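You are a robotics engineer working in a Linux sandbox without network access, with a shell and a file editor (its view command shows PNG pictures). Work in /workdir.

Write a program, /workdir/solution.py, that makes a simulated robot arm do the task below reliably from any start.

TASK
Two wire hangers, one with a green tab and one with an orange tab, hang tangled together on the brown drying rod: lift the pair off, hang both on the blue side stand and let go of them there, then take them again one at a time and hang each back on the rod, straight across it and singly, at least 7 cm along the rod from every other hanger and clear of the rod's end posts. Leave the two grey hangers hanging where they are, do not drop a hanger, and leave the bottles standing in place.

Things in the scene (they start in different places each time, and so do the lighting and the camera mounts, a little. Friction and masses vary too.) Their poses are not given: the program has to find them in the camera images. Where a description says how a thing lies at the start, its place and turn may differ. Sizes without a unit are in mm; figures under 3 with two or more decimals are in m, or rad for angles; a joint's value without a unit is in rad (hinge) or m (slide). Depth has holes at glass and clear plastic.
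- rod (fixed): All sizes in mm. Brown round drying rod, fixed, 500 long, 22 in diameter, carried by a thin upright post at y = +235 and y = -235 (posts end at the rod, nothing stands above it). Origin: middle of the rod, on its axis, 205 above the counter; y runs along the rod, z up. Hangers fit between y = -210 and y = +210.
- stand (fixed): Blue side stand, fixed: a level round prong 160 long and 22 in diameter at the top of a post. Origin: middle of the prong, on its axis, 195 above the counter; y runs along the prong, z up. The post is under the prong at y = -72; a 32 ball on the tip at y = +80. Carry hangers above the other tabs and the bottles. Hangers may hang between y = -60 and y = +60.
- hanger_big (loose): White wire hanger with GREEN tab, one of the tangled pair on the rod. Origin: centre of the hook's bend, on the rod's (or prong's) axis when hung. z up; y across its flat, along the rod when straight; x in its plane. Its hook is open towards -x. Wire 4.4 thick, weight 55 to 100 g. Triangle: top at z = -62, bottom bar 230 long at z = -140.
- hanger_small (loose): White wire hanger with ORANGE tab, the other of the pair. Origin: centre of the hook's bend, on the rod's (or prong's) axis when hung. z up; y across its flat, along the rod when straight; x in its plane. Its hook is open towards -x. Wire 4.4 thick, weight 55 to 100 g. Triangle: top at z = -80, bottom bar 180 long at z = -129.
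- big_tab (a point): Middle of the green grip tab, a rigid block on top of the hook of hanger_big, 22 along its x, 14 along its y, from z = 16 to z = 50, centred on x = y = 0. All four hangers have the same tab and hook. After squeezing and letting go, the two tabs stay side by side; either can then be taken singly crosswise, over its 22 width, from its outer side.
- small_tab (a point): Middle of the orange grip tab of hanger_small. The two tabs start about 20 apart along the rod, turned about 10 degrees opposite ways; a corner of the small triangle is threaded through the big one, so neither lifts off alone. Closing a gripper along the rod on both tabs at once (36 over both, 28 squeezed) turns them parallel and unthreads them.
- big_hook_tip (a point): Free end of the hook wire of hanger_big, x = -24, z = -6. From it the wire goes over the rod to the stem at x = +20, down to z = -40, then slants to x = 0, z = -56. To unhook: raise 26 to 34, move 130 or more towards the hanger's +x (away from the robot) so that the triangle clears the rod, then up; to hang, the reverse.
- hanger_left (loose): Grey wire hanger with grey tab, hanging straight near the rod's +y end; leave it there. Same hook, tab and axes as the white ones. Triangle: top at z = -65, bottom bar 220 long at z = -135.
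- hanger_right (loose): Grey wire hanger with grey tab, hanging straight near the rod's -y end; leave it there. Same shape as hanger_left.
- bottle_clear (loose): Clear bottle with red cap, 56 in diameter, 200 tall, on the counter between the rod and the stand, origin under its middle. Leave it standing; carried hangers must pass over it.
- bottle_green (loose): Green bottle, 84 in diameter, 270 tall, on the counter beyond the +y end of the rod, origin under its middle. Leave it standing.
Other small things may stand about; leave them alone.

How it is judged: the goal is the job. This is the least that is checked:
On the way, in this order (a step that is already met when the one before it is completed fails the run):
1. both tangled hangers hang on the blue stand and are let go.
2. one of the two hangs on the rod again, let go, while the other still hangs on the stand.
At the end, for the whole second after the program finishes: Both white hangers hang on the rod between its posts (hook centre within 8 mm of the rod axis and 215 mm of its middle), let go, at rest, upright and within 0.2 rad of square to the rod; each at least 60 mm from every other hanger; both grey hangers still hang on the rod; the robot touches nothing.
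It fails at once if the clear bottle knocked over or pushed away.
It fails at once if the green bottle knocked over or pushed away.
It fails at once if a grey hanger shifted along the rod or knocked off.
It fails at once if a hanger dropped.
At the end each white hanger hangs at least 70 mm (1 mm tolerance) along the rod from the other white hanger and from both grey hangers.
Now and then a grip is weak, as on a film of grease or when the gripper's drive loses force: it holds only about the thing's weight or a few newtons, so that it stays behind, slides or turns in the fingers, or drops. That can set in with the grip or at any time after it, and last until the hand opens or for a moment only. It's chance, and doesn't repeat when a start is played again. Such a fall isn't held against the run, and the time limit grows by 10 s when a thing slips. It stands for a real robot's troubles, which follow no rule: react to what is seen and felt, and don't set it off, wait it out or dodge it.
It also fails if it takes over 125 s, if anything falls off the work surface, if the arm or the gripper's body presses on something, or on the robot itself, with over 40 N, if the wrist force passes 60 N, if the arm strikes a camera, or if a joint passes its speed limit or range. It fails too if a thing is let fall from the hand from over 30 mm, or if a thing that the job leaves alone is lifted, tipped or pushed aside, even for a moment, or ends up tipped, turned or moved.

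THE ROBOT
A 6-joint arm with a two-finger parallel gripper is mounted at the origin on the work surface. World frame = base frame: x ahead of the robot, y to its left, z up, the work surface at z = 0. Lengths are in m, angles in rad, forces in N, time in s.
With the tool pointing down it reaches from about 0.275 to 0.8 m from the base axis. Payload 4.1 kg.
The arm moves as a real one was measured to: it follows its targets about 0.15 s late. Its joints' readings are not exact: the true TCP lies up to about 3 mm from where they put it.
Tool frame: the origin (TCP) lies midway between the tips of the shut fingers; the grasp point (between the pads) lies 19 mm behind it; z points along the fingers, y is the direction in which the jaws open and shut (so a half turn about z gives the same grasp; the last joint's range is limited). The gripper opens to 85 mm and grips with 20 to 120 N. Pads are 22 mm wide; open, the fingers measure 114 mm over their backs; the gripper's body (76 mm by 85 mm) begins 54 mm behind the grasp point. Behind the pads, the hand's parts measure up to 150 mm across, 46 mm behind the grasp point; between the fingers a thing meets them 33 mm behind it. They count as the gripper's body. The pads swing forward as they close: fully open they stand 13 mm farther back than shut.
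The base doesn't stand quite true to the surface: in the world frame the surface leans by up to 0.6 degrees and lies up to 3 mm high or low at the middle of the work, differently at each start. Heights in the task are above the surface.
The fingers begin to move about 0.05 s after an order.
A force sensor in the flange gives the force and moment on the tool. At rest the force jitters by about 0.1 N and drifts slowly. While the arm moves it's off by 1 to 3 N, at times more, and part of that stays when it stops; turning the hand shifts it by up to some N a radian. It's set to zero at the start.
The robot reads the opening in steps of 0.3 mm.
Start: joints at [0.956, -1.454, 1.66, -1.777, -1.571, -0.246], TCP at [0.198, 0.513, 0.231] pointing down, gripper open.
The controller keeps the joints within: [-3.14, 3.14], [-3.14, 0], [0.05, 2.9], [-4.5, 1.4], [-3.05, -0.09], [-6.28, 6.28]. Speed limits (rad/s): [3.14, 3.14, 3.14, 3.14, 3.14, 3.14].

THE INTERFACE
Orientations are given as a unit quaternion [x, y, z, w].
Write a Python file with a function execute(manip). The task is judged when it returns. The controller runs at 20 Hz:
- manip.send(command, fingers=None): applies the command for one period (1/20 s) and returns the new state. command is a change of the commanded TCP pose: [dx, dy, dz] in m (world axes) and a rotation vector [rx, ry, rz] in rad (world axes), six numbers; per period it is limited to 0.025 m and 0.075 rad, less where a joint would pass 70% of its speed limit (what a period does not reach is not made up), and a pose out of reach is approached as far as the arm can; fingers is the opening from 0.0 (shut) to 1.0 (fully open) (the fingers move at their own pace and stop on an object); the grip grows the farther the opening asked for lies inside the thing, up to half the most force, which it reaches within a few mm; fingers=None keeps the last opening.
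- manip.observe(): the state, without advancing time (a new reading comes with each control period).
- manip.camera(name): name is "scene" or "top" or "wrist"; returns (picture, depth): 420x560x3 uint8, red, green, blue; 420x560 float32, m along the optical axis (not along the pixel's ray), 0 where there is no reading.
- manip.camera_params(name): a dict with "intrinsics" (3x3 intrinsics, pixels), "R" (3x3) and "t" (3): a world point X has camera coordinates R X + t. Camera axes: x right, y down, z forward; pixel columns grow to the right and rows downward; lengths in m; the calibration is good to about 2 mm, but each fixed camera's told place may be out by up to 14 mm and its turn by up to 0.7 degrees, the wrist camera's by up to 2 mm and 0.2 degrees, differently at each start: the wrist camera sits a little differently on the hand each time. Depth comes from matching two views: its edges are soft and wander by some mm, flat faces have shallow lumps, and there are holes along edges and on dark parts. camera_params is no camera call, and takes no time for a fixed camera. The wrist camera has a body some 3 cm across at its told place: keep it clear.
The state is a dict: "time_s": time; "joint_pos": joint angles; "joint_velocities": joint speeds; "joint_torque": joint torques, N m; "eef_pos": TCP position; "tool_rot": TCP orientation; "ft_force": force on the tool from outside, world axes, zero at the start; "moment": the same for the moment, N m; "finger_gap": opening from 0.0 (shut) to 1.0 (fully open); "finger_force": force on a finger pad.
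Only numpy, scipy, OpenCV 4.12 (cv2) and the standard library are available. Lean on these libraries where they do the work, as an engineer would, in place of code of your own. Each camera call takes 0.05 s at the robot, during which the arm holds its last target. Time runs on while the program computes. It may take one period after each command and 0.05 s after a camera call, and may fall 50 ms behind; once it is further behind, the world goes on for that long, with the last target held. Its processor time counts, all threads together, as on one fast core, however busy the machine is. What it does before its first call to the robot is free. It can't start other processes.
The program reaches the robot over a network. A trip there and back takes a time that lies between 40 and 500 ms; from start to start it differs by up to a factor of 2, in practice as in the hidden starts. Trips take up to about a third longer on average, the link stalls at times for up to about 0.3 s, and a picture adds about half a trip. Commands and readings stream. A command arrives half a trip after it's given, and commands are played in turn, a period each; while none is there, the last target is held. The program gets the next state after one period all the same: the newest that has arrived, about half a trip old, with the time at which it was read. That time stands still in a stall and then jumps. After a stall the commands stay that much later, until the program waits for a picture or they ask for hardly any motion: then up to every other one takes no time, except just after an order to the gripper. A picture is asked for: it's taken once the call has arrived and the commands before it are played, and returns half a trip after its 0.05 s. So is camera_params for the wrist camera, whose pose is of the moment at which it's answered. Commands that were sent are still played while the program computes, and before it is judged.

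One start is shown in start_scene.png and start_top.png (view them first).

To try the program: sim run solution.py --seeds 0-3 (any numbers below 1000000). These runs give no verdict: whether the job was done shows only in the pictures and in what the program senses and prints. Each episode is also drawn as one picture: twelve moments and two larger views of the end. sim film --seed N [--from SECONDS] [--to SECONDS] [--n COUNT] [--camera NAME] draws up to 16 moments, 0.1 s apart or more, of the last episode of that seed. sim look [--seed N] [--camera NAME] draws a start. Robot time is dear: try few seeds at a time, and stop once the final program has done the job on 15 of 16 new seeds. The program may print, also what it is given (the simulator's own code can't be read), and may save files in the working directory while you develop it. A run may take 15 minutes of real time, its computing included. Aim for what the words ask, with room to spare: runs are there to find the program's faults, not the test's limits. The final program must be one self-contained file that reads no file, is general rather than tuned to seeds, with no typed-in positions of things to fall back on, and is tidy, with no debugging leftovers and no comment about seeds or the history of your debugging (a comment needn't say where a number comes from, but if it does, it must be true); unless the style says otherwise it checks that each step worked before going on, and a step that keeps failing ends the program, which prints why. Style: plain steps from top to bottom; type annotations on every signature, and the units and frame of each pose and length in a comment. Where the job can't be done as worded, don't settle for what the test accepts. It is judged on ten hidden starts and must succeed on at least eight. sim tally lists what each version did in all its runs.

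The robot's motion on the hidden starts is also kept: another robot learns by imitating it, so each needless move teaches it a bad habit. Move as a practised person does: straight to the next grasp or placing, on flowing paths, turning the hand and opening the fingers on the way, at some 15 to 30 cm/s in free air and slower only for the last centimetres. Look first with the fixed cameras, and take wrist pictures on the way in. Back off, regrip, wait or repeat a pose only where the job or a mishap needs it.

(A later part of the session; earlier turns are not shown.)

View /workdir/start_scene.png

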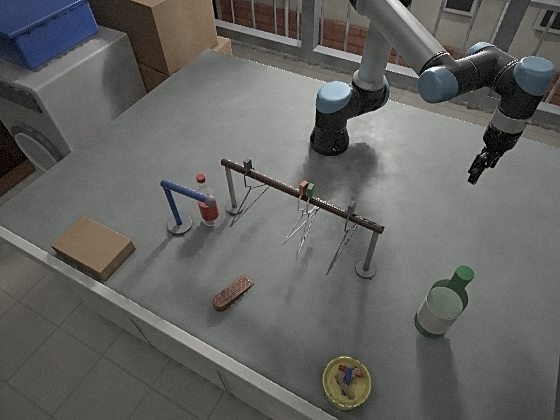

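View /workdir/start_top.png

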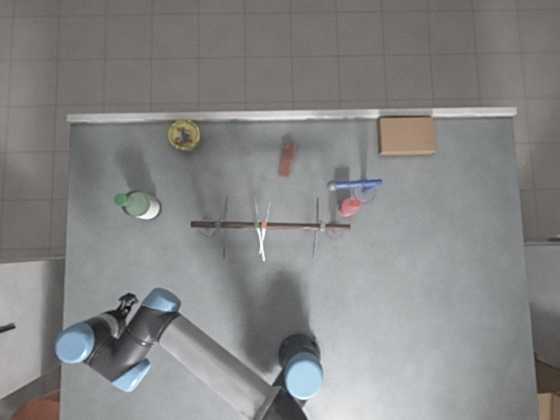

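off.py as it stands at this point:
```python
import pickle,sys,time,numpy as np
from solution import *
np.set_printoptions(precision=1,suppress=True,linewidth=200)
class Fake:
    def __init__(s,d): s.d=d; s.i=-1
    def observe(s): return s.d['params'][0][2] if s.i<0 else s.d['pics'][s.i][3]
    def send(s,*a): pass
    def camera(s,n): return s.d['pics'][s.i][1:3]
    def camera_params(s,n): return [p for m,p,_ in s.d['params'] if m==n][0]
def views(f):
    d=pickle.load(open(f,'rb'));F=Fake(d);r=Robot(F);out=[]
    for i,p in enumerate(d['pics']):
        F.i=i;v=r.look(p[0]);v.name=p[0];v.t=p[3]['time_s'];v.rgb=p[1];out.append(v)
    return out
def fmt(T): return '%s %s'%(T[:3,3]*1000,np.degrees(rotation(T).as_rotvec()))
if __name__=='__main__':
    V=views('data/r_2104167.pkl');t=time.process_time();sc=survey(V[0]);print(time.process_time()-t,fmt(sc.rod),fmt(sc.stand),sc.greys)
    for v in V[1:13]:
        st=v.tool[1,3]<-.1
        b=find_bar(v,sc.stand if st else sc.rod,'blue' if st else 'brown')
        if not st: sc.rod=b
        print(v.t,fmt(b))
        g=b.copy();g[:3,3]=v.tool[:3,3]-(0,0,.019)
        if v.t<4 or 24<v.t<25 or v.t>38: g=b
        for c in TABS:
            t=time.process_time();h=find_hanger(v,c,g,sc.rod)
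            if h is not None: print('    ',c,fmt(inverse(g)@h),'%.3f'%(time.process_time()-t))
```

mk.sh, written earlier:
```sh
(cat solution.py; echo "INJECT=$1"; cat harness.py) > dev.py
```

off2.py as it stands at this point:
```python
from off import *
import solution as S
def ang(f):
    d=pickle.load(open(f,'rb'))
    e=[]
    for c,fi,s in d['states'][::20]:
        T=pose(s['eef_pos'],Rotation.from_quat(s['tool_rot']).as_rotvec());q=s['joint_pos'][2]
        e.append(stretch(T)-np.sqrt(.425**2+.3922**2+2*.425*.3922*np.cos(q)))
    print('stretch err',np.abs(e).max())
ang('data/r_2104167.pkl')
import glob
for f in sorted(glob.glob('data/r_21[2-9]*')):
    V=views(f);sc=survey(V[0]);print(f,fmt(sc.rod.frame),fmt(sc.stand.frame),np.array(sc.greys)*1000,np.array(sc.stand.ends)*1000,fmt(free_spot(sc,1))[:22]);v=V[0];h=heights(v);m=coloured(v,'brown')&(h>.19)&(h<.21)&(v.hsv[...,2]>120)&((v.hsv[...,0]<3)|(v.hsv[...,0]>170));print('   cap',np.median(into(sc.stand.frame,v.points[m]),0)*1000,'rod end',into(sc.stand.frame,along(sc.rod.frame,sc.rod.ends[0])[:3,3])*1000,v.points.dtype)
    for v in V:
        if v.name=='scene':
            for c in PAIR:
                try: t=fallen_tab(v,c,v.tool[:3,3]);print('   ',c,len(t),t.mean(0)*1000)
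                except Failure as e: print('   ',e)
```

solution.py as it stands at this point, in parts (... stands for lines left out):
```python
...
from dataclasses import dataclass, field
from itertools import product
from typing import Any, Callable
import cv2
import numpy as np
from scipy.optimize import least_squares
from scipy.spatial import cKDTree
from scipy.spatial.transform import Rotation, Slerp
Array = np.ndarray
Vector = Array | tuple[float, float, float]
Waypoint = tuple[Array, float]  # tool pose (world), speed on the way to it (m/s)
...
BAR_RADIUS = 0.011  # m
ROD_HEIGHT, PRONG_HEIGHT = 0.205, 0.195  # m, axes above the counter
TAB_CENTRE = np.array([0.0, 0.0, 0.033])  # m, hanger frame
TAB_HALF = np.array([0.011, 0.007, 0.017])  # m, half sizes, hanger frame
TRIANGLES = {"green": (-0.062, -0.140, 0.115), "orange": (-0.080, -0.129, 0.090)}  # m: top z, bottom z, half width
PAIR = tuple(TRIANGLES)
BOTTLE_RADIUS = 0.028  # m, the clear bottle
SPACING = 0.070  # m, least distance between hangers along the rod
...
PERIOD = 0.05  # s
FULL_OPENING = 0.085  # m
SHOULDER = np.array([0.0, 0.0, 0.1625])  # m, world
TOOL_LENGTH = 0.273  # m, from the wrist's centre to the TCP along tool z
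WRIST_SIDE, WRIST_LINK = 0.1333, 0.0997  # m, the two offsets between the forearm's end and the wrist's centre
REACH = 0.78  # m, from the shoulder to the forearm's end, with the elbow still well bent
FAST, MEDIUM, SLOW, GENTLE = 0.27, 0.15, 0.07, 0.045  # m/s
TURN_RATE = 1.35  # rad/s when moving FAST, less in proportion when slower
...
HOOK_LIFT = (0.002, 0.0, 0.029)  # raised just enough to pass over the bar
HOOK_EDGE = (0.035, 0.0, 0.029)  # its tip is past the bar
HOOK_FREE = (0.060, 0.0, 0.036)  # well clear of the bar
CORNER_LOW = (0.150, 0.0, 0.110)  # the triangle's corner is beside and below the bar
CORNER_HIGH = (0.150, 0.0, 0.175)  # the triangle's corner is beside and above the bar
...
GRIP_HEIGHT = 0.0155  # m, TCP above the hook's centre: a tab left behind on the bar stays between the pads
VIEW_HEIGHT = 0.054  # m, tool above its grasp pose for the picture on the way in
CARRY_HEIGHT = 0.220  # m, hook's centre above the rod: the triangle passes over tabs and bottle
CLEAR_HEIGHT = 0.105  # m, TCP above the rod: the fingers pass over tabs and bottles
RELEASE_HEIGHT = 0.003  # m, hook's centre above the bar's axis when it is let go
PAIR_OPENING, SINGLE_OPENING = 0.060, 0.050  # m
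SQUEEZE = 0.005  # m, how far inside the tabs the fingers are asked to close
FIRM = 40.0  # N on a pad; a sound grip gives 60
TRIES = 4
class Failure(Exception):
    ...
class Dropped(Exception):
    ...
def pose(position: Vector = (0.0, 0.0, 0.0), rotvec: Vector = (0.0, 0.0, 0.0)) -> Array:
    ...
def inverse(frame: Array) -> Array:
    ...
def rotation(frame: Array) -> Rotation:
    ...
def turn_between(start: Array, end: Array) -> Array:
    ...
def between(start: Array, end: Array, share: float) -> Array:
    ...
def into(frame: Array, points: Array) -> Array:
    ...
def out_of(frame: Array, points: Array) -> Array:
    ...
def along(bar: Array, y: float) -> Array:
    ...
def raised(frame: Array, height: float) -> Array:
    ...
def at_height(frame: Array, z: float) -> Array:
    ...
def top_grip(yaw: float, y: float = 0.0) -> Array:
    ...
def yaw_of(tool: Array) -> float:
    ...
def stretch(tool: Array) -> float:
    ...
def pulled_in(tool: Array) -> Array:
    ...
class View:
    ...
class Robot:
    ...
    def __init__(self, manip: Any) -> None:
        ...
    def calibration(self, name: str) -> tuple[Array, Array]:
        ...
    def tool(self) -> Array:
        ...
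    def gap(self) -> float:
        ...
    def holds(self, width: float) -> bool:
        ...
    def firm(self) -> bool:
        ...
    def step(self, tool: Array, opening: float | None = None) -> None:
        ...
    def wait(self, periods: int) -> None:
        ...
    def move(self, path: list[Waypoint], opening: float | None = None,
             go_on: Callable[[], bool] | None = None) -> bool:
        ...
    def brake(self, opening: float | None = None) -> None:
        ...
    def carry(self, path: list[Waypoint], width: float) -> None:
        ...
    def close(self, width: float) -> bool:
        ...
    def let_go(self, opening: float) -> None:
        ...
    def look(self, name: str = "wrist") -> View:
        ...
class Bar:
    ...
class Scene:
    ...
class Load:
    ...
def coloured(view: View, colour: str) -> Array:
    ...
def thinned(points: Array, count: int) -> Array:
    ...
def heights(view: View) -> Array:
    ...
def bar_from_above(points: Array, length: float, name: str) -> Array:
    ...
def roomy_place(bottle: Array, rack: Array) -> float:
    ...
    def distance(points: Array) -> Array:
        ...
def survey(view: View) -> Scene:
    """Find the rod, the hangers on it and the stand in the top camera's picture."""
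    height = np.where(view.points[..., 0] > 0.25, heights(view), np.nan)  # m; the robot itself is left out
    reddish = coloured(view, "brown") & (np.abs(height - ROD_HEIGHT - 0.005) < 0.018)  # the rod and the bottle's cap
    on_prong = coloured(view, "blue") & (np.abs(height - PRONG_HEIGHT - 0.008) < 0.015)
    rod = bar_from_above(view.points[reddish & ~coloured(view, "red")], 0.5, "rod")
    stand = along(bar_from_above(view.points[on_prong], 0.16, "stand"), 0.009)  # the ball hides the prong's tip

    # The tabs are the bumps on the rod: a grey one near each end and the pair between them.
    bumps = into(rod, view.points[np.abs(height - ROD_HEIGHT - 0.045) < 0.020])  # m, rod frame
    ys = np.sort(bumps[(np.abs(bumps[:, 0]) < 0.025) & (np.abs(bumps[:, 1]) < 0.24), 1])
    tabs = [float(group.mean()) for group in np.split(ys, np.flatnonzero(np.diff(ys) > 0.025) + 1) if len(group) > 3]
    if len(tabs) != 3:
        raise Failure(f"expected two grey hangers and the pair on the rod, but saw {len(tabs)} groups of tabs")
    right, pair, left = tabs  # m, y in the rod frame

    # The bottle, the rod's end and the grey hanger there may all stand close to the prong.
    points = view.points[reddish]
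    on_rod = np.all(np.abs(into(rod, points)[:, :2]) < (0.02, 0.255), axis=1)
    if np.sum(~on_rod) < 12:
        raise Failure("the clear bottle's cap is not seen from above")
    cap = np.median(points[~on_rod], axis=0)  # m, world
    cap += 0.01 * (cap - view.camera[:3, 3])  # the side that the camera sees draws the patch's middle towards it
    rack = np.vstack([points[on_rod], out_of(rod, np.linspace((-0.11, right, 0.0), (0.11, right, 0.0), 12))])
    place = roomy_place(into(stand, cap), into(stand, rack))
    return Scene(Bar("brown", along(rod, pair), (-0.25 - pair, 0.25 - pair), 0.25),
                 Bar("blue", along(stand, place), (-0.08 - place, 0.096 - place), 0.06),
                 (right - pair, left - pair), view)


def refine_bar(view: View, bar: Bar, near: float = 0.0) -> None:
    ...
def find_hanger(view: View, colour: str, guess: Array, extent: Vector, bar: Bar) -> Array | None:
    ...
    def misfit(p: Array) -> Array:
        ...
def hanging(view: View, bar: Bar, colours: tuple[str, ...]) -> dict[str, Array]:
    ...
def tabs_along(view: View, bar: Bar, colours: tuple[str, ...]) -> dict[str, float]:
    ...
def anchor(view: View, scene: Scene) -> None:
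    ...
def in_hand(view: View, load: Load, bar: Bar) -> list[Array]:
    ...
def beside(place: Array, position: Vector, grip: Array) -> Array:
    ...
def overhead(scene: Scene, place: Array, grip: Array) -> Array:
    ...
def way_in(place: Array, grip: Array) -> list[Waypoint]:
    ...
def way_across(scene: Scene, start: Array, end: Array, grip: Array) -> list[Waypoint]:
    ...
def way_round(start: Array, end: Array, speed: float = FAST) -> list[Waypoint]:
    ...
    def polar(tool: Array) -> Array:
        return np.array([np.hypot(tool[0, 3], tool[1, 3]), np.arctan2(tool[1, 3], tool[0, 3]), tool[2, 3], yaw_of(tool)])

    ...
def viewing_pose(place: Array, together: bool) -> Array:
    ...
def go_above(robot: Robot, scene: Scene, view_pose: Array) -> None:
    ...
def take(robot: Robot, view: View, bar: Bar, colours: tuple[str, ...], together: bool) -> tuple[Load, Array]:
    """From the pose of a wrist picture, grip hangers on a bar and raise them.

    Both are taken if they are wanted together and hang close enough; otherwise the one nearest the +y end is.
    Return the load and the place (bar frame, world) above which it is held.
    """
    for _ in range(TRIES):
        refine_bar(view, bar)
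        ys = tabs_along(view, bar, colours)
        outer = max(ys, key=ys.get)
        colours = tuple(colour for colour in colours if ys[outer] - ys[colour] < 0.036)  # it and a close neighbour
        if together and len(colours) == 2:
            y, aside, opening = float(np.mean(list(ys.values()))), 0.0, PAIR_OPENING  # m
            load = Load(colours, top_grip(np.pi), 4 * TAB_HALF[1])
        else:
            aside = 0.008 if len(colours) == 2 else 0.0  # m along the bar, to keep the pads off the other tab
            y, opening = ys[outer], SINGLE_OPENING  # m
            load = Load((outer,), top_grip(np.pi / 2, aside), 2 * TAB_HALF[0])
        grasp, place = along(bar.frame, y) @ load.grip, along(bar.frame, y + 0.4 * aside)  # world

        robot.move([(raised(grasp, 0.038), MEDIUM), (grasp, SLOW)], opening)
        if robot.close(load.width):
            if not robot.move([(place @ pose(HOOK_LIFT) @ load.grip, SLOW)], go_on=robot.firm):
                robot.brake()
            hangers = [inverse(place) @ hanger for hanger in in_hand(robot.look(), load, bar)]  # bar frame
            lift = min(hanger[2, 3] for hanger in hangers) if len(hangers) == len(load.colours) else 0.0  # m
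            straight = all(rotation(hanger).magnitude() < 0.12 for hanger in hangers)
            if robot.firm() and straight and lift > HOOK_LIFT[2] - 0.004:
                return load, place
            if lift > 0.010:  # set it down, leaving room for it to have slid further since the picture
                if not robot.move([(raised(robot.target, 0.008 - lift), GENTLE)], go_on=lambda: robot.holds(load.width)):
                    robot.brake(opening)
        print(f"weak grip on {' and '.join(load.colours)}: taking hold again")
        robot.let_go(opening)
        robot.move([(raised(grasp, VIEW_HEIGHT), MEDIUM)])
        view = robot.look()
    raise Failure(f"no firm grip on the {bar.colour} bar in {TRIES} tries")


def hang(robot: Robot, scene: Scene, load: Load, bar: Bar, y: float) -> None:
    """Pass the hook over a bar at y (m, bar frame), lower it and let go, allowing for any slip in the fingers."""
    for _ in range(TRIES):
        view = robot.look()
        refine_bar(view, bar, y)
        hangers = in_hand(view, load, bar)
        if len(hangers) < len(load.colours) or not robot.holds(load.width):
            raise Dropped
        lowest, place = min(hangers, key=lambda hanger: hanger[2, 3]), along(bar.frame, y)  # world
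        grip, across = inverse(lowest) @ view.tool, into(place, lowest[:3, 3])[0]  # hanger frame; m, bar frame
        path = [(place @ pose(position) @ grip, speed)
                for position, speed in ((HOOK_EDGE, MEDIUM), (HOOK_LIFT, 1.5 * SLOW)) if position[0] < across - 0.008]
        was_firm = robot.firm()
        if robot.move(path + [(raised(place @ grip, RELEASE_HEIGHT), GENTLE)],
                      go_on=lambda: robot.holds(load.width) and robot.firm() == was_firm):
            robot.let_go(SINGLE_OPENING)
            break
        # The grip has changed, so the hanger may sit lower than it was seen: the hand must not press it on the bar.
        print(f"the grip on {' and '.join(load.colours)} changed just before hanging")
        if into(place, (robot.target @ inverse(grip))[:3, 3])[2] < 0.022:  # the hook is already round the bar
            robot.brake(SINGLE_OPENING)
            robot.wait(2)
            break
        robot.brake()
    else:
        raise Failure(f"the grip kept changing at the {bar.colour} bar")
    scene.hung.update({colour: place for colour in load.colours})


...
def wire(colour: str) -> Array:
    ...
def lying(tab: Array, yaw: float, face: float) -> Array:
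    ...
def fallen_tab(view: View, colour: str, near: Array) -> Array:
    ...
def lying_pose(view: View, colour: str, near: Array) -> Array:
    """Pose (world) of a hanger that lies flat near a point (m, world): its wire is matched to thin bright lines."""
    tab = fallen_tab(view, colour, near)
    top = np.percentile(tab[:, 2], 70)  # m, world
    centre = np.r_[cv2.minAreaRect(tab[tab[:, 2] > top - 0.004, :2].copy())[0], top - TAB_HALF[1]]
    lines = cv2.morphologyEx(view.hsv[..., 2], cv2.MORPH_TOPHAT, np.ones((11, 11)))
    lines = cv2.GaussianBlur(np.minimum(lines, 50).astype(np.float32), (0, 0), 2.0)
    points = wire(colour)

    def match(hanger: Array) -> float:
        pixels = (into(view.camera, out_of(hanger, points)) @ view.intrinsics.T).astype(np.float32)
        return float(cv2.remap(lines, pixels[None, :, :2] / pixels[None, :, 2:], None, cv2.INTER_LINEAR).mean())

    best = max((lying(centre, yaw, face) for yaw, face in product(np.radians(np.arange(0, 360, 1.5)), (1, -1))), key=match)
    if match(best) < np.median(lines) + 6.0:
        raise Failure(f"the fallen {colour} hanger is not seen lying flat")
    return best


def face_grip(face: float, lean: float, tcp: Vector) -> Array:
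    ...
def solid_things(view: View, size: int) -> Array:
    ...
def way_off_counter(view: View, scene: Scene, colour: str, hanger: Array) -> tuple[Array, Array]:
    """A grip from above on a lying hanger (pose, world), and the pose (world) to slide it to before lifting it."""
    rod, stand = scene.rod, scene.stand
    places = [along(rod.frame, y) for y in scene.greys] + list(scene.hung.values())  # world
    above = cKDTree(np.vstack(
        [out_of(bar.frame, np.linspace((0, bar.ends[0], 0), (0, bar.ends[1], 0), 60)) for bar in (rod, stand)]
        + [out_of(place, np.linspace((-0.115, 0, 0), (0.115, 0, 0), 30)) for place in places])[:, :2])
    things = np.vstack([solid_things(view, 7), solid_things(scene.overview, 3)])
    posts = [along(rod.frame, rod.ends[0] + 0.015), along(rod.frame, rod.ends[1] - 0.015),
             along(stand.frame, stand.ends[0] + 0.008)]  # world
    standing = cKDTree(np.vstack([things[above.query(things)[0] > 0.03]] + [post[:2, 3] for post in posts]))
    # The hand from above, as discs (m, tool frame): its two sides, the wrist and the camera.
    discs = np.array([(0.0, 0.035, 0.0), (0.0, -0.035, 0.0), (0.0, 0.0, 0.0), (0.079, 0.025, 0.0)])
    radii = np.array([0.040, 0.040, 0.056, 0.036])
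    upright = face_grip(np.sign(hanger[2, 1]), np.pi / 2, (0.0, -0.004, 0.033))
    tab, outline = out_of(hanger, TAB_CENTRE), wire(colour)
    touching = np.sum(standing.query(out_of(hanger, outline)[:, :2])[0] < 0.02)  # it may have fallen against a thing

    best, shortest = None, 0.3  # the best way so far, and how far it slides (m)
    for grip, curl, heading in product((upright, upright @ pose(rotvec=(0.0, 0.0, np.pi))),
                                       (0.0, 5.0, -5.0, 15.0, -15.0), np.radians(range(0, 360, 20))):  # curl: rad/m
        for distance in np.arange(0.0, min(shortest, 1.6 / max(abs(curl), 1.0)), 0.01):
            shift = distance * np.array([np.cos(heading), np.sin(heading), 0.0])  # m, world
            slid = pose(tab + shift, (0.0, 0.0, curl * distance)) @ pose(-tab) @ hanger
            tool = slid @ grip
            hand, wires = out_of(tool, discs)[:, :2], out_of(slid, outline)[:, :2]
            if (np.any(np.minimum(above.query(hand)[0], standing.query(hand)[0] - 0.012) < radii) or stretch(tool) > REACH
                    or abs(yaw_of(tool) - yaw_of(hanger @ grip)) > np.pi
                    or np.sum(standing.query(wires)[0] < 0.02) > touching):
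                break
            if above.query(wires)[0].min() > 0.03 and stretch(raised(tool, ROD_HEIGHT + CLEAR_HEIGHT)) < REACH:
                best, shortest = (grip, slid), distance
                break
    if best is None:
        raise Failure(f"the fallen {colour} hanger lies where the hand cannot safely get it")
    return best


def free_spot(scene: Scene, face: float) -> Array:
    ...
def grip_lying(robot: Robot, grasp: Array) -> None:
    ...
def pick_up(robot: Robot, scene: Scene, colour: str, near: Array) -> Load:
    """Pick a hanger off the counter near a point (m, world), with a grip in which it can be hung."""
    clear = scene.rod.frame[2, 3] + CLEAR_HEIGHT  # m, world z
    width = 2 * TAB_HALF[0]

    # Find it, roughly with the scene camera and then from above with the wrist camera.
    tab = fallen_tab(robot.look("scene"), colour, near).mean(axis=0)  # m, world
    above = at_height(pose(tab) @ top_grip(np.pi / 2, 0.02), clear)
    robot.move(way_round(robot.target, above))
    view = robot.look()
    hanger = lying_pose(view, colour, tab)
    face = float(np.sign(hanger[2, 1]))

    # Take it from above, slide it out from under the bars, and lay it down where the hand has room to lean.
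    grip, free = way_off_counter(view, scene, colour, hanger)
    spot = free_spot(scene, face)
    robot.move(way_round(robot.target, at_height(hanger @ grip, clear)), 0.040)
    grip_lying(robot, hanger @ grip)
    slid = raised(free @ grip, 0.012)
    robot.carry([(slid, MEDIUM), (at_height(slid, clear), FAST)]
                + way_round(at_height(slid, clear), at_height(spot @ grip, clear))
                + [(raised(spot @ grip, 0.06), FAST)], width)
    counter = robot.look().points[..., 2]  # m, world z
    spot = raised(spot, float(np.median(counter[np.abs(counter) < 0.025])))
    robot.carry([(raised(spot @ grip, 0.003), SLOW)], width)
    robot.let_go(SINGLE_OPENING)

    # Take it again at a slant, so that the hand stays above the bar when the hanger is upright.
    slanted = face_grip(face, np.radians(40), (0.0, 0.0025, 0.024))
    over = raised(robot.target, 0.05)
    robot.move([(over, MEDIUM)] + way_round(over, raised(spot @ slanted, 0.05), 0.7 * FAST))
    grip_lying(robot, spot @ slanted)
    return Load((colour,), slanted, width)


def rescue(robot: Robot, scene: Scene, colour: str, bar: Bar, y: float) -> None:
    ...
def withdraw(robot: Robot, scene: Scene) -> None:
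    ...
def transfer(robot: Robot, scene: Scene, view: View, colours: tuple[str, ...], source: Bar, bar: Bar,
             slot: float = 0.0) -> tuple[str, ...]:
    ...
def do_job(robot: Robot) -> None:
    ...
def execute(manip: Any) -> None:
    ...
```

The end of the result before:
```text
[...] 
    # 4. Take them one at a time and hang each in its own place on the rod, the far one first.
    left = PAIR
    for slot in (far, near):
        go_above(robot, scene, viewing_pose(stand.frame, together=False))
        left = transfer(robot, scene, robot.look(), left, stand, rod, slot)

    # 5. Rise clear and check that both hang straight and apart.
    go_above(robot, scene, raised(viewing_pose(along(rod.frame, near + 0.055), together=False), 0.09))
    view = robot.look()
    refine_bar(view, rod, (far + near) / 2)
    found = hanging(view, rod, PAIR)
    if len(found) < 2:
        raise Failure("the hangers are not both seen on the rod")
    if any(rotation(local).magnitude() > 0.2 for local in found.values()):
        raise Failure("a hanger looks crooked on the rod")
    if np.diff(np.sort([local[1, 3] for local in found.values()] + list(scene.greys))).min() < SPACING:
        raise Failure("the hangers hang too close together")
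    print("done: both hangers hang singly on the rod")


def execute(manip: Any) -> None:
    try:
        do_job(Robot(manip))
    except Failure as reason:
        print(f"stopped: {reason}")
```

```bash
cd /workdir; python3 - <<'E'
s=open('solution.py').read()
def rep(a,b):
    global s
    assert s.count(a)==1,a
    s=s.replace(a,b)
rep('''        if into(place, (robot.target @ inverse(grip))[:3, 3])[2] < 0.022:  # the hook is already round the bar
''','''        x, _, z = into(place, (robot.target @ inverse(grip))[:3, 3])  # m, the hook's centre in the bar frame
        if x < 0.006 and z < 0.022:  # the hook is already round the bar
''')
rep('''        return np.array([np.hypot(tool[0, 3], tool[1, 3]), np.arctan2(tool[1, 3], tool[0, 3]), tool[2, 3], yaw_of(tool)])''','''        x, y, z = tool[:3, 3]  # m, world
        return np.array([np.hypot(x, y), np.arctan2(y, x), z, yaw_of(tool)])''')
rep('''                if not robot.move([(raised(robot.target, 0.008 - lift), GENTLE)], go_on=lambda: robot.holds(load.width)):''','''                lowered = raised(robot.target, 0.008 - lift)  # world
                if not robot.move([(lowered, GENTLE)], go_on=lambda: robot.holds(load.width)):''')
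rep('''    best = max((lying(centre, yaw, face) for yaw, face in product(np.radians(np.arange(0, 360, 1.5)), (1, -1))), key=match)''','''    yaws = np.radians(np.arange(0.0, 360.0, 1.5))
    best = max((lying(centre, yaw, face) for yaw, face in product(yaws, (1, -1))), key=match)''')
rep('''            if (np.any(np.minimum(above.query(hand)[0], standing.query(hand)[0] - 0.012) < radii) or stretch(tool) > REACH
                    or abs(''','''            if (np.any(np.minimum(above.query(hand)[0], standing.query(hand)[0] - 0.012) < radii)
                    or stretch(tool) > REACH or abs(''')
rep("    # Take it from above, slide","    # Take it from above, slide")
open('solution.py','w').write(s)
E
sh mk.sh "[]"; cat >> dev.py <<'E'
_dj=do_job
def do_job(robot):
    _dj(robot)
    for i in range(9): robot.manip.camera("wrist"); robot.wait(i%3)
E
sim run dev.py --seeds 37-39 | tee o.txt; cat > sw.py <<'E'
import pickle,re,cv2,numpy as np
np.set_printoptions(precision=1,suppress=True,linewidth=200)
for f in re.findall(r'log (\S+)',open('o.txt').read()):
    P=pickle.load(open(f,'rb'))['pics'][-10:];print(np.array([p[3]['time_s'] for p in P]))
    G=[cv2.morphologyEx(p[1].max(2),cv2.MORPH_TOPHAT,np.ones((11,1))).astype('f4') for p in P]
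    for r0,r1 in ((40,150),(175,250)):
        for c in (slice(150,185),slice(290,325)):
            pr=[g[r0:r1,c].mean(1) for g in G];o=[]
            for q in pr:
                q=np.maximum(q-.4*q.max(),0);o.append((q*np.arange(r0,r1)).sum()/q.sum())
            print(np.array(o))
cv2.imwrite('m.png',np.hstack([p[1] for p in P[:3]])[...,::-1])
E
python3 sw.py
```

View /workdir/m.png

```text
seed 37: ran (44.36 s, 0.06 s of it while the program computed)
  peaks (forces smoothed over 0.04 s; joint_speed as a share of its limit): {'wrist_N': 6.38, 'joint_speed': 0.5}
  printed:
    done: both hangers hang singly on the rod
    log /workdir/data/r_2319984.pkl
seed 38: ran (47.02 s)
  peaks (forces smoothed over 0.04 s; joint_speed as a share of its limit): {'wrist_N': 10.73, 'joint_speed': 0.59}
  printed:
    done: both hangers hang singly on the rod
    log /workdir/data/r_2319971.pkl
seed 39: ran (53.08 s, 0.06 s of it while the program computed)
  peaks (forces smoothed over 0.04 s; joint_speed as a share of its limit): {'wrist_N': 12.46, 'joint_speed': 0.49}
  printed:
    weak grip on green: taking hold again
    done: both hangers hang singly on the rod
    WEAK 31.19..33.07 [ 0.484 -0.263  0.212] gap 21.3
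    log /workdir/data/r_2320538.pkl
seed 37 drawn, picture: /workdir/pics/film_46_37.png
seed 38 drawn, picture: /workdir/pics/film_46_38.png
seed 39 drawn, picture: /workdir/pics/film_46_39.png
3 run
[38.3 38.7 39.1 39.6 40.2 40.7 41.2 41.8 42.2 42.7]
[81.8 82.6 82.6 82.6 82.6 82.6 82.6 82.6 82.6 82.6]
[80.9 82.1 82.1 82.1 82.1 82.1 82.1 82.2 82.2 82.1]
[206.3 206.7 206.7 206.7 206.7 206.7 206.7 206.7 206.7 206.7]
[203.4 204.9 205.  204.9 205.  204.9 204.9 205.  205.  205. ]
[40.4 40.9 41.5 42.  42.6 43.1 43.6 44.2 44.7 45.3]
[88.6 89.6 89.6 89.6 89.6 89.6 89.6 89.6 89.6 89.6]
[89.6 90.6 90.7 90.6 90.7 90.7 90.7 90.7 90.6 90.6]
[203.8 204.5 204.5 204.6 204.5 204.5 204.6 204.6 204.6 204.5]
[200.1 200.5 200.5 200.5 200.5 200.5 200.5 200.5 200.5 200.5]
[45.7 46.2 46.8 47.5 48.2 48.7 49.4 50.  50.6 51.3]
[87.3 89.8 89.8 89.8 89.8 89.9 89.8 89.8 89.8 89.8]
[92.2 93.  93.  93.  93.  93.  93.  93.  93.  93. ]
[200.3 200.9 201.  200.9 201.  200.9 200.9 200.8 200.8 200.9]
[198.4 198.5 198.5 198.5 198.5 198.5 198.5 198.5 198.5 198.5]
```

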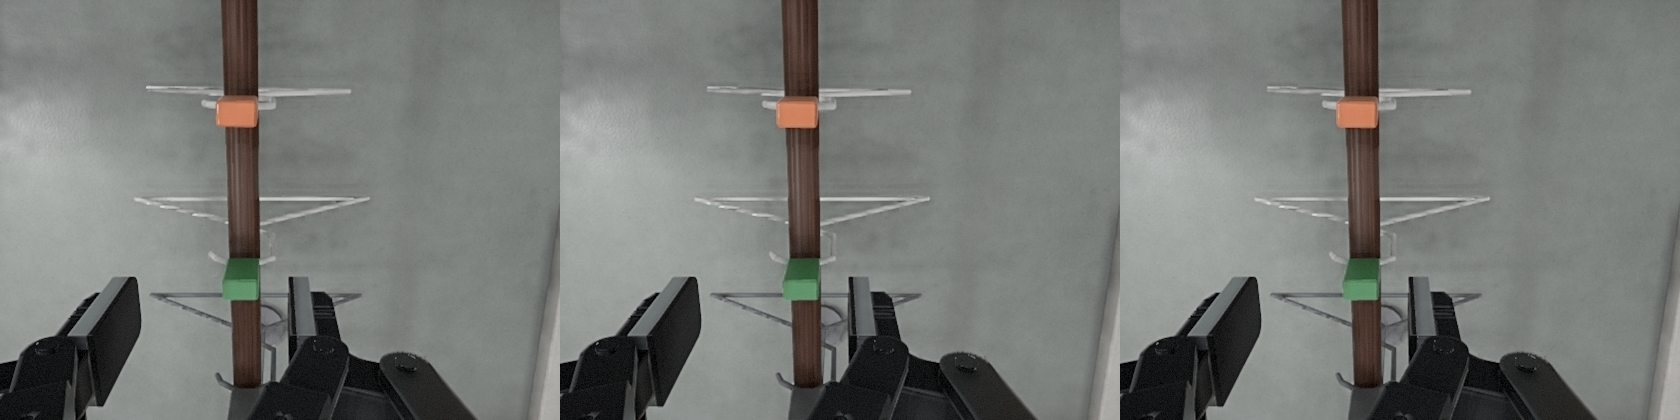

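```bash
cd /workdir; awk 'length>120' solution.py; grep -n -i -E "seed|debug|open\(" solution.py; sim run solution.py --seeds 100-107 | tee f1.txt
```

```text
seed 100: ran (39.16 s, 0.07 s of it while the program computed)
  peaks (forces smoothed over 0.04 s; joint_speed as a share of its limit): {'wrist_N': 6.4, 'joint_speed': 0.48}
  printed:
    done: both hangers hang singly on the rod
seed 101: ran (40.13 s)
  peaks (forces smoothed over 0.04 s; joint_speed as a share of its limit): {'wrist_N': 8.88, 'joint_speed': 0.57}
  printed:
    done: both hangers hang singly on the rod
seed 102: ran (39.57 s, 0.07 s of it while the program computed)
  peaks (forces smoothed over 0.04 s; joint_speed as a share of its limit): {'wrist_N': 5.33, 'joint_speed': 0.48}
  printed:
    done: both hangers hang singly on the rod
seed 103: ran (40.35 s, 0.15 s of it while the program computed)
  peaks (forces smoothed over 0.04 s; joint_speed as a share of its limit): {'wrist_N': 15.37, 'joint_speed': 0.46}
  printed:
    done: both hangers hang singly on the rod
seed 104: ran (38.42 s)
  peaks (forces smoothed over 0.04 s; joint_speed as a share of its limit): {'wrist_N': 4.55, 'joint_speed': 0.54}
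  printed:
    done: both hangers hang singly on the rod
seed 105: ran (39.23 s, 0.07 s of it while the program computed)
  peaks (forces smoothed over 0.04 s; joint_speed as a share of its limit): {'wrist_N': 17.8, 'joint_speed': 0.47}
  printed:
    done: both hangers hang singly on the rod
seed 106: ran (39.13 s, 0.05 s of it while the program computed)
  peaks (forces smoothed over 0.04 s; joint_speed as a share of its limit): {'wrist_N': 12.8, 'joint_speed': 0.52}
  printed:
    done: both hangers hang singly on the rod
seed 107: ran (39.83 s, 0.06 s of it while the program computed)
  peaks (forces smoothed over 0.04 s; joint_speed as a share of its limit): {'wrist_N': 9.1, 'joint_speed': 0.52}
  printed:
    done: both hangers hang singly on the rod
seed 100 drawn, picture: /workdir/pics/film_54_100.png
seed 101 drawn, picture: /workdir/pics/film_54_101.png
seed 102 drawn, picture: /workdir/pics/film_54_102.png
seed 103 drawn, picture: /workdir/pics/film_54_103.png
seed 104 drawn, picture: /workdir/pics/film_54_104.png
seed 105 drawn, picture: /workdir/pics/film_54_105.png
seed 106 drawn, picture: /workdir/pics/film_54_106.png
seed 107 drawn, picture: /workdir/pics/film_54_107.png
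8 run
```

```bash
cd /workdir; sim run solution.py --seeds 108-115 | tee f2.txt | grep -v drawn; sim tally | tail -2; python3 -c "
import cv2,re,numpy as np
fs=re.findall(r'picture: (\S+)',open('f1.txt').read()+open('f2.txt').read())
L=[cv2.resize(cv2.imread(f)[675:],(660,248)) for f in fs]
for m,f in zip(L,fs): cv2.putText(m,f[-7:-4],(250,30),0,.9,(0,0,255),2)
L+=[L[0]*0]*2
cv2.imwrite('m.png',np.vstack([np.hstack(L[i:i+3]) for i in range(0,18,3)]))"
```

View /workdir/m.png

```text
seed 108: ran (43.12 s, 0.07 s of it while the program computed)
  peaks (forces smoothed over 0.04 s; joint_speed as a share of its limit): {'wrist_N': 7.34, 'joint_speed': 0.48}
  printed:
    done: both hangers hang singly on the rod
seed 109: ran (41.1 s, 0.1 s of it while the program computed)
  peaks (forces smoothed over 0.04 s; joint_speed as a share of its limit): {'wrist_N': 14.73, 'joint_speed': 0.55}
  printed:
    done: both hangers hang singly on the rod
seed 110: ran (48.71 s)
  peaks (forces smoothed over 0.04 s; joint_speed as a share of its limit): {'wrist_N': 7.68, 'joint_speed': 0.59}
  printed:
    weak grip on green: taking hold again
    done: both hangers hang singly on the rod
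seed 111: ran (40.37 s, 0.06 s of it while the program computed)
  peaks (forces smoothed over 0.04 s; joint_speed as a share of its limit): {'wrist_N': 8.17, 'joint_speed': 0.57}
  printed:
    done: both hangers hang singly on the rod
seed 112: ran (41.43 s, 0.06 s of it while the program computed)
  peaks (forces smoothed over 0.04 s; joint_speed as a share of its limit): {'wrist_N': 14.85, 'joint_speed': 0.49}
  printed:
    done: both hangers hang singly on the rod
seed 113: ran (44.16 s)
  peaks (forces smoothed over 0.04 s; joint_speed as a share of its limit): {'wrist_N': 9.92, 'joint_speed': 0.58}
  printed:
    weak grip on green: taking hold again
    done: both hangers hang singly on the rod
seed 114: ran (39.74 s, 0.06 s of it while the program computed)
  peaks (forces smoothed over 0.04 s; joint_speed as a share of its limit): {'wrist_N': 6.12, 'joint_speed': 0.6}
  printed:
    done: both hangers hang singly on the rod
seed 115: ran (1.93 s)
  peaks (forces smoothed over 0.04 s; joint_speed as a share of its limit): {'wrist_N': 0.02, 'joint_speed': 0.0}
  printed:
    stopped: expected two grey hangers and the pair on the rod, but saw 2 groups of tabs
8 run
version 26, dev.py: 3 runs, on seeds 37-39; peak wrist force 12 N, highest fall 1 mm, largest shift of a thing to be left alone 0 mm
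version 27, solution.py as it stands: 16 runs, on seeds 100-115; peak wrist force 18 N, highest fall 2 mm, largest shift of a thing to be left alone 0 mm
Traceback (most recent call last):
  File "<string>", line 7, in <module>
    cv2.imwrite('m.png',np.vstack([np.hstack(L[i:i+3]) for i in range(0,18,3)]))
                        ~~~~~~~~~^^^^^^^^^^^^^^^^^^^^^^^^^^^^^^^^^^^^^^^^^^^^^^
ValueError: all the input array dimensions except for the concatenation axis must match exactly, but along dimension 1, the array at index 0 has size 1980 and the array at index 5 has size 1320
```

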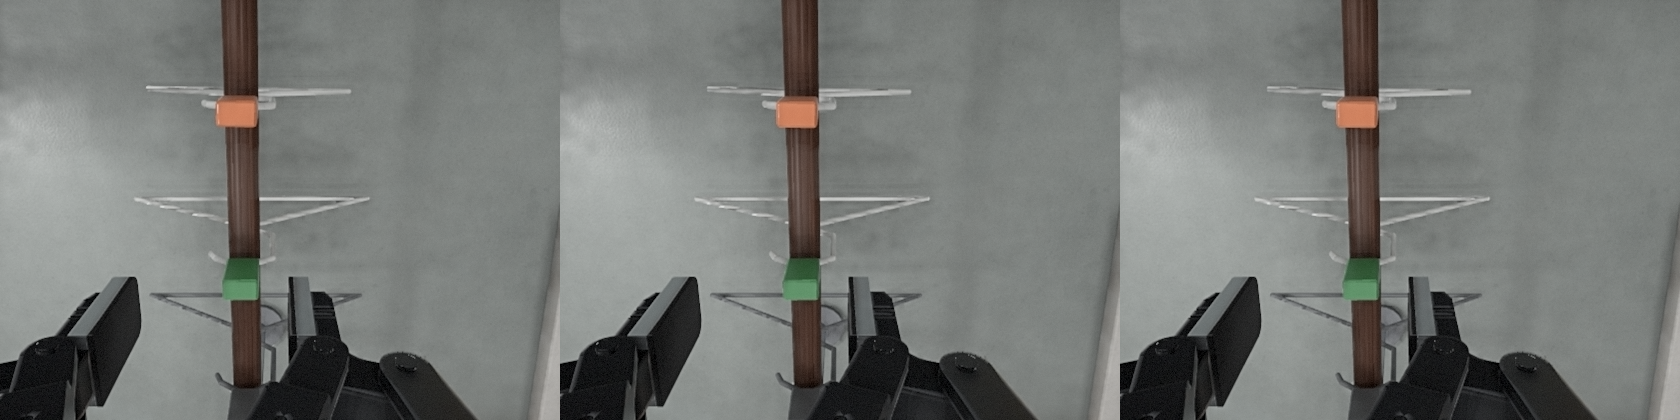

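```bash
cd /workdir; sh mk.sh "[]"; sim run dev.py --seeds 115-115 | tee o.txt; cat > off4.py <<'E'
from off import *
import re,cv2
v=views(re.findall(r'log (\S+)',open('o.txt').read())[0])[0]
h=np.where(v.points[...,0]>.25,heights(v),np.nan)
red=coloured(v,"brown")&(abs(h-.21)<.018);m=red&~coloured(v,'red');rod=bar_from_above(v.points[m],.5,'r');print(fmt(rod),red.sum(),m.sum())
print(np.percentile(into(rod,v.points[m])[:,1],[0,1,5,50,95,99,100])*1000)
b=into(rod,v.points[abs(h-.25)<.02]);b=b[(abs(b[:,0])<.025)&(abs(b[:,1])<.4)];print(np.sort(b[:,1])*1000)
z=cv2.applyColorMap(np.nan_to_num(np.clip((h-.15)/.12*255,0,255)).astype('u1'),cv2.COLORMAP_JET);z[~np.isfinite(h)]=0
k=v.rgb[...,::-1].copy();k[red]=(0,0,255);k[m]=(0,255,0)
cv2.imwrite('m.png',np.vstack([cv2.resize(a[175:255,150:400],None,fx=6,fy=6,interpolation=0) for a in (v.rgb[...,::-1],z,k)]))
E
python3 off4.py
```

View /workdir/m.png

```text
seed 115: ran (1.93 s)
  peaks (forces smoothed over 0.04 s; joint_speed as a share of its limit): {'wrist_N': 0.02, 'joint_speed': 0.0}
  printed:
    stopped: expected two grey hangers and the pair on the rod, but saw 2 groups of tabs
    log /workdir/data/r_2343868.pkl
1 run
[451.3 126.1 203.8] [0.  0.  4.1] 346 310
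[-165.7 -161.3 -149.3  -19.4  141.3  161.3  168.1]
[-125.7 -125.6 -122.4 -121.9 -121.6 -119.8 -118.8 -118.6 -118.2 -118.1 -116.6 -115.9 -115.4 -115.3 -115.3 -113.6 -113.2 -113.1 -113.  -112.5 -110.8 -110.7   25.    25.1   25.2   26.    27.2   27.2
   27.2   27.4   28.5   29.6   29.9   29.9   30.1   30.2   31.6   33.    33.1   33.4   33.4   33.7   35.    36.7   37.    37.6   40.1   40.1   42.5   42.7   42.8   43.7   45.    45.2   45.5   45.9
   47.8   47.9   48.    48.4   50.8   51.    51.    51.7   54.    54.5   54.5   55.    58.4   58.5  259.7  260.1  260.5  260.7  261.2  262.   262.1  262.3  262.4  263.2  263.6  263.8  263.8  264.7
  265.   265.3  265.4  265.9  266.   267.   267.6  267.8  267.8  268.1  268.4  270.8  271.   271.6  272.2  272.7  273.9  276.1  276.2  276.8  279.4  282.1  282.2]
```

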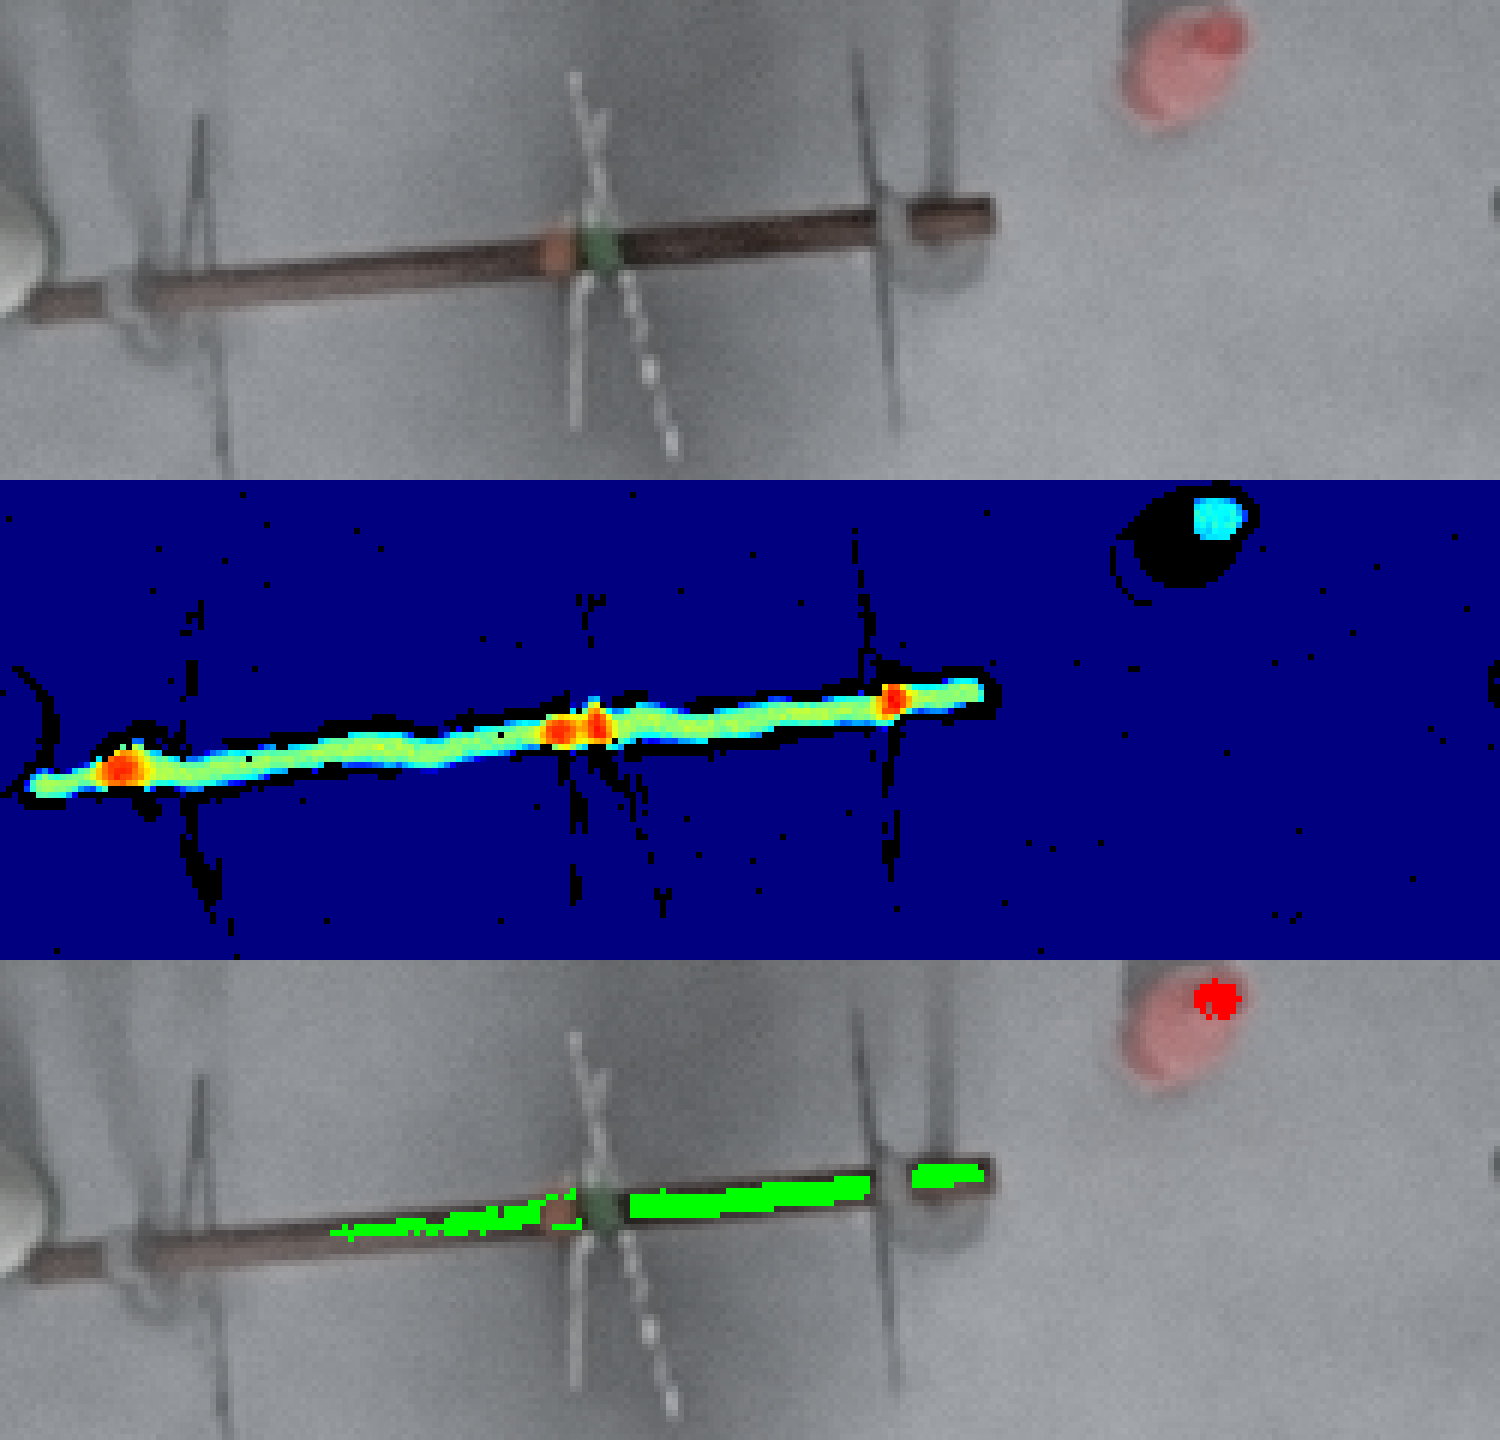

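```bash
cd /workdir; cp solution.py v27.py; python3 - <<'E'
s=open('solution.py').read()
def rep(a,b):
    global s
    assert s.count(a)==1,a
    s=s.replace(a,b)
def cut(a,b,new):
    global s
    i=s.index(a);j=s.index(b,i);s=s[:i]+new+s[j:]
cut("    reddish = coloured","    stand = along(bar_from",'''    level = np.abs(height - ROD_HEIGHT - 0.005) < 0.018  # as high as the rod, whose own colour fades in glare
    on_prong = coloured(view, "blue") & (np.abs(height - PRONG_HEIGHT - 0.008) < 0.015)
    rod = bar_from_above(view.points[level & ~coloured(view, "red") & ~coloured(view, "blue")], 0.5, "rod")
''')
cut("    points = view.points[reddish]","    cap += ",'''    on_rod = level & np.all(np.abs(into(rod, view.points)[..., :2]) < (0.02, 0.255), axis=-1)
    on_cap = level & coloured(view, "brown") & ~on_rod
    if np.sum(on_cap) < 12:
        raise Failure("the clear bottle's cap is not seen from above")
    cap = np.median(view.points[on_cap], axis=0)  # m, world
''')
rep("np.vstack([points[on_rod], out_of(rod, np.linspace((-0.11, right, 0.0), (0.11, right, 0.0), 12))])","np.vstack([view.points[on_rod], out_of(rod, np.linspace((-0.11, right, 0), (0.11, right, 0), 12))])")
open('solution.py','w').write(s)
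E
cat > off5.py <<'E'
from off import *
import solution as S,v27,glob
seen=set()
for f in sorted(glob.glob('data/r_2[123]*')):
    if f.endswith('2104167.pkl'): continue
    V=views(f);key=round(float(V[0].camera[0,3]),5)
    if key in seen: continue
    seen.add(key);v=V[0];sc=survey(v)
    try: o=v27.survey(v);d='d %s %s %.0f %.0f'%(fmt(inverse(o.rod.frame)@sc.rod.frame),(sc.stand.frame-o.stand.frame)[:3,3]*1000,1000*(sc.rod.ends[0]-o.rod.ends[0]),1000*(sc.greys[0]-o.greys[0]))
    except Exception as e: d='old fails'
    h=heights(v);L=into(sc.rod.frame,v.points);m=(abs(L[...,0])<.015)&(abs(h-.21)<.018)&(L[...,1]>sc.rod.ends[0]-.02)&(L[...,1]<sc.rod.ends[1]+.02)
    ends=np.array([L[m][:,1].min()-sc.rod.ends[0],L[m][:,1].max()-sc.rod.ends[1]])*1000
    L=into(sc.stand.frame,v.points);m=(abs(L[...,0])<.008)&(abs(h-.203)<.015)&(L[...,1]>sc.stand.ends[0])&(L[...,1]<sc.stand.ends[1]-.035)
    r='blue %.2f'%coloured(v,'blue')[m].mean();fr=[];sat={'green':[],'orange':[]}
    if len(V)>3:
      anchor(V[1],sc)
      for w in V[1:]:
        if w.name!='wrist':continue
        b=sc.stand if w.tool[1,3]<-.2 else sc.rod
        try: refine_bar(w,b,into(b.frame,w.tool[:3,3])[1])
        except Failure: continue
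        L=into(b.frame,w.points);m=(abs(np.hypot(L[...,0],L[...,2])-.011)<.002)&(L[...,1]>b.ends[0])&(L[...,1]<b.ends[1]-.035);fr.append(coloured(w,b.colour)[m].mean())
        for c,T in hanging(w,b,PAIR).items():
            Q=into(b.frame@T@pose(TAB_CENTRE),w.points);m=np.all(abs(Q[...,:2])<(.008,.004),-1)&(abs(Q[...,2]-.017)<.003)
            if m.sum()>50: sat[c].append((coloured(w,c)[m].mean(),*np.median(w.hsv[m],0)))
      r+=' bar %.2f'%min(fr)+''.join(' %s %.2f %s'%(c[0],np.min(x,0)[0],np.min(x,0)[1:]) for c,x in sat.items() if x)
    print(f[7:14],d,ends,r)
E
OMP_NUM_THREADS=1 python3 off5.py; awk 'length>120' solution.py
```

```text
2129037 d [ 1.5 -0.  -1.2] [0.  0.  0.5] [-0.2 -4.   0. ] 0 0 [-2.6  1.9] blue 0.99 bar 0.94 g 1.00 [64. 86. 88.] o 1.00 [  9. 132. 103.]
2129324 d [ 0.8  0.  -1.5] [0.  0.  0.2] [0. 0. 0.] 3 -0 [2.4 0.2] blue 0.99 bar 0.90 g 1.00 [65. 87. 96.] o 1.00 [  8. 125. 122.]
2129987 d [-0.8  0.  -1.6] [ 0.   0.  -0.1] [0. 0. 0.] 1 -0 [ 4.6 -0.6] blue 0.98 bar 0.91 g 1.00 [ 65.  92. 115.] o 1.00 [ 10. 133. 107.]
2129992 d [-1.2 -0.  -1.5] [ 0.   0.  -0.2] [ 0.3 -2.   0. ] -2 0 [ 4.2 -1.4] blue 0.99 bar 0.89 g 1.00 [ 65. 100.  99.] o 1.00 [ 10. 139. 122.]
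2141244 d [ 0.2  0.  -0.7] [ 0.   0.  -0.3] [0. 0. 0.] 0 0 [ 4.  -4.8] blue 0.99 bar 0.96 g 1.00 [ 65.  81. 139.] o 1.00 [  8. 118. 188.]
2141425 d [ 0.2  0.  -0.6] [0.  0.  0.9] [0. 0. 0.] 2 0 [1.1 1.9] blue 1.00 bar 0.90 g 1.00 [66. 99. 95.] o 1.00 [ 11. 135. 142.]
2141801 d [-0.3 -0.  -1.4] [ 0.   0.  -0.3] [0. 0. 0.] 2 0 [ 1.9 -0.2] blue 0.96 bar 0.85 g 1.00 [66. 99. 90.] o 1.00 [ 10. 129. 151.]
2141904 d [-0.4 -0.  -1.8] [ 0.   0.  -1.9] [0. 0. 0.] -2 0 [2.5 3.7] blue 0.63 bar 0.75 g 0.99 [ 65.  89. 136.] o 1.00 [ 10. 131. 117.]
2144652 d [-0.2 -0.  -0.5] [ 0.   0.  -0.3] [0. 0. 0.] 2 -0 [-2.5  3.7] blue 0.98 bar 0.91 g 1.00 [ 63.  79. 120.] o 1.00 [  9. 123. 160.]
2144713 d [ 1.1  0.  -3.6] [0.  0.  0.4] [0. 0. 0.] 2 0 [ 4.  -2.6] blue 0.99 bar 0.96 g 1.00 [ 64.  88. 107.] o 1.00 [  9. 136. 188.]
2144940 d [-0.5 -0.  -1.5] [ 0.   0.  -0.6] [0. 0. 0.] 1 -0 [2.7 2.1] blue 1.00 bar 0.94 g 0.00 [66.  15.5 23. ] o 1.00 [ 11. 126. 189.]
2144956 d [-0.6 -0.  -1.3] [0. 0. 0.] [0. 0. 0.] 2 -0 [ 1.3 -1.1] blue 0.99 bar 0.91 g 1.00 [ 66.  92. 116.] o 1.00 [  9. 137. 164.]
2148319 d [-0.8 -0.  -1.9] [ 0.   0.  -0.3] [0. 0. 0.] 5 0 [-0.3  3.5] blue 0.99 bar 0.95 g 1.00 [ 65. 103. 145.] o 1.00 [ 10. 137. 175.]
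2148381 d [-0.4 -0.  -0.6] [ 0.   0.  -0.4] [0. 0. 0.] 0 0 [ 4.1 -3.7] blue 0.99 bar 0.97 g 1.00 [ 65.  93. 134.] o 1.00 [  9. 134. 194.]
2149212 d [-0.2 -0.   0.1] [ 0.  0. -1.] [0. 0. 0.] 1 0 [0.1 4.1] blue 1.00 bar 0.94 g 1.00 [ 65.  74. 110.] o 1.00 [  9. 123. 138.]
2149335 d [-0.3  0.  -2.1] [ 0.   0.  -0.6] [0. 0. 0.] 1 -0 [1.  6.5] blue 1.00 bar 0.92 g 1.00 [ 65.  84. 152.] o 1.00 [ 10. 128. 200.]
2150125 d [-1.  -0.  -2.1] [ 0.   0.  -0.7] [0. 0. 0.] -1 0 [1.3 1.3] blue 0.97 bar 0.91 g 1.00 [ 66.   94.  124.5] o 1.00 [  8. 132. 105.]
2150539 d [-0.2  0.  -1.8] [ 0.   0.  -0.6] [0. 0. 0.] 1 0 [ 6.3 -4.5] blue 0.99 bar 0.96 g 1.00 [ 65.  98. 127.] o 1.00 [ 10. 137. 161.]
2229266 d [-0.1 -0.  -1.8] [0.  0.  0.6] [0. 0. 0.] 7 0 [2.4 0.4] blue 1.00 bar 0.97 g 1.00 [ 66.  92. 114.] o 1.00 [  9. 127. 156.]
2239646 d [-1.8 -0.  -2. ] [ 0.   0.  -0.3] [0. 0. 0.] -1 0 [ 3.2 -2.7] blue 0.87 bar 0.87 g 1.00 [65. 88. 93.] o 1.00 [ 11. 124. 144.]
2240324 d [-0.9  0.  -1.6] [ 0.   0.  -0.2] [0. 0. 0.] 4 -0 [ 5.4 -5.1] blue 0.99
2242844 d [ 0.4 -0.  -1.3] [0.  0.  0.8] [0. 0. 0.] 0 0 [5.  2.2] blue 0.78 bar 0.95 g 1.00 [ 66.  80. 145.] o 1.00 [ 11. 122. 198.]
2276338 d [ 2.   0.  -1.4] [0.  0.  0.8] [0. 0. 0.] 1 0 [ 3.4 -0.9] blue 0.78 bar 0.89 g 1.00 [65. 85. 64.] o 1.00 [ 10. 133. 114.]
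2304113 d [ 0.4  0.  -1. ] [0.  0.  0.1] [0. 0. 0.] -3 0 [ 1.  -3.4] blue 0.96 bar 0.92 g 0.98 [ 65.  84. 125.] o 1.00 [  8. 127. 143.]
2310796 d [-1.   0.  -1.5] [ 0.   0.  -0.5] [0. 0. 0.] 1 -0 [ 6.5 -4.5] blue 0.98 bar 0.93 g 1.00 [ 65.  86. 117.] o 1.00 [ 11. 132. 152.]
2319971 d [-0.9  0.  -1.9] [ 0.   0.  -0.6] [0. 0. 0.] 12 -0 [1.1 1.7] blue 1.00 bar 0.94 g 1.00 [ 64.  80. 132.] o 1.00 [ 10. 122. 171.]
2319984 d [-1.8  0.  -1.3] [ 0.   0.  -1.3] [0. 0. 0.] 0 0 [ 1.7 -3.9] blue 0.70 bar 0.83 g 1.00 [64. 80. 83.] o 1.00 [ 11. 130. 184.]
2320538 d [-0.2  0.  -0.3] [ 0.   0.  -0.2] [0. 0. 0.] 1 -0 [ 4.2 -4.9] blue 0.99 bar 0.95 g 1.00 [ 66.  86. 124.] o 1.00 [  9. 129. 165.]
2343868 old fails [ 4.2 -4. ] blue 1.00
```

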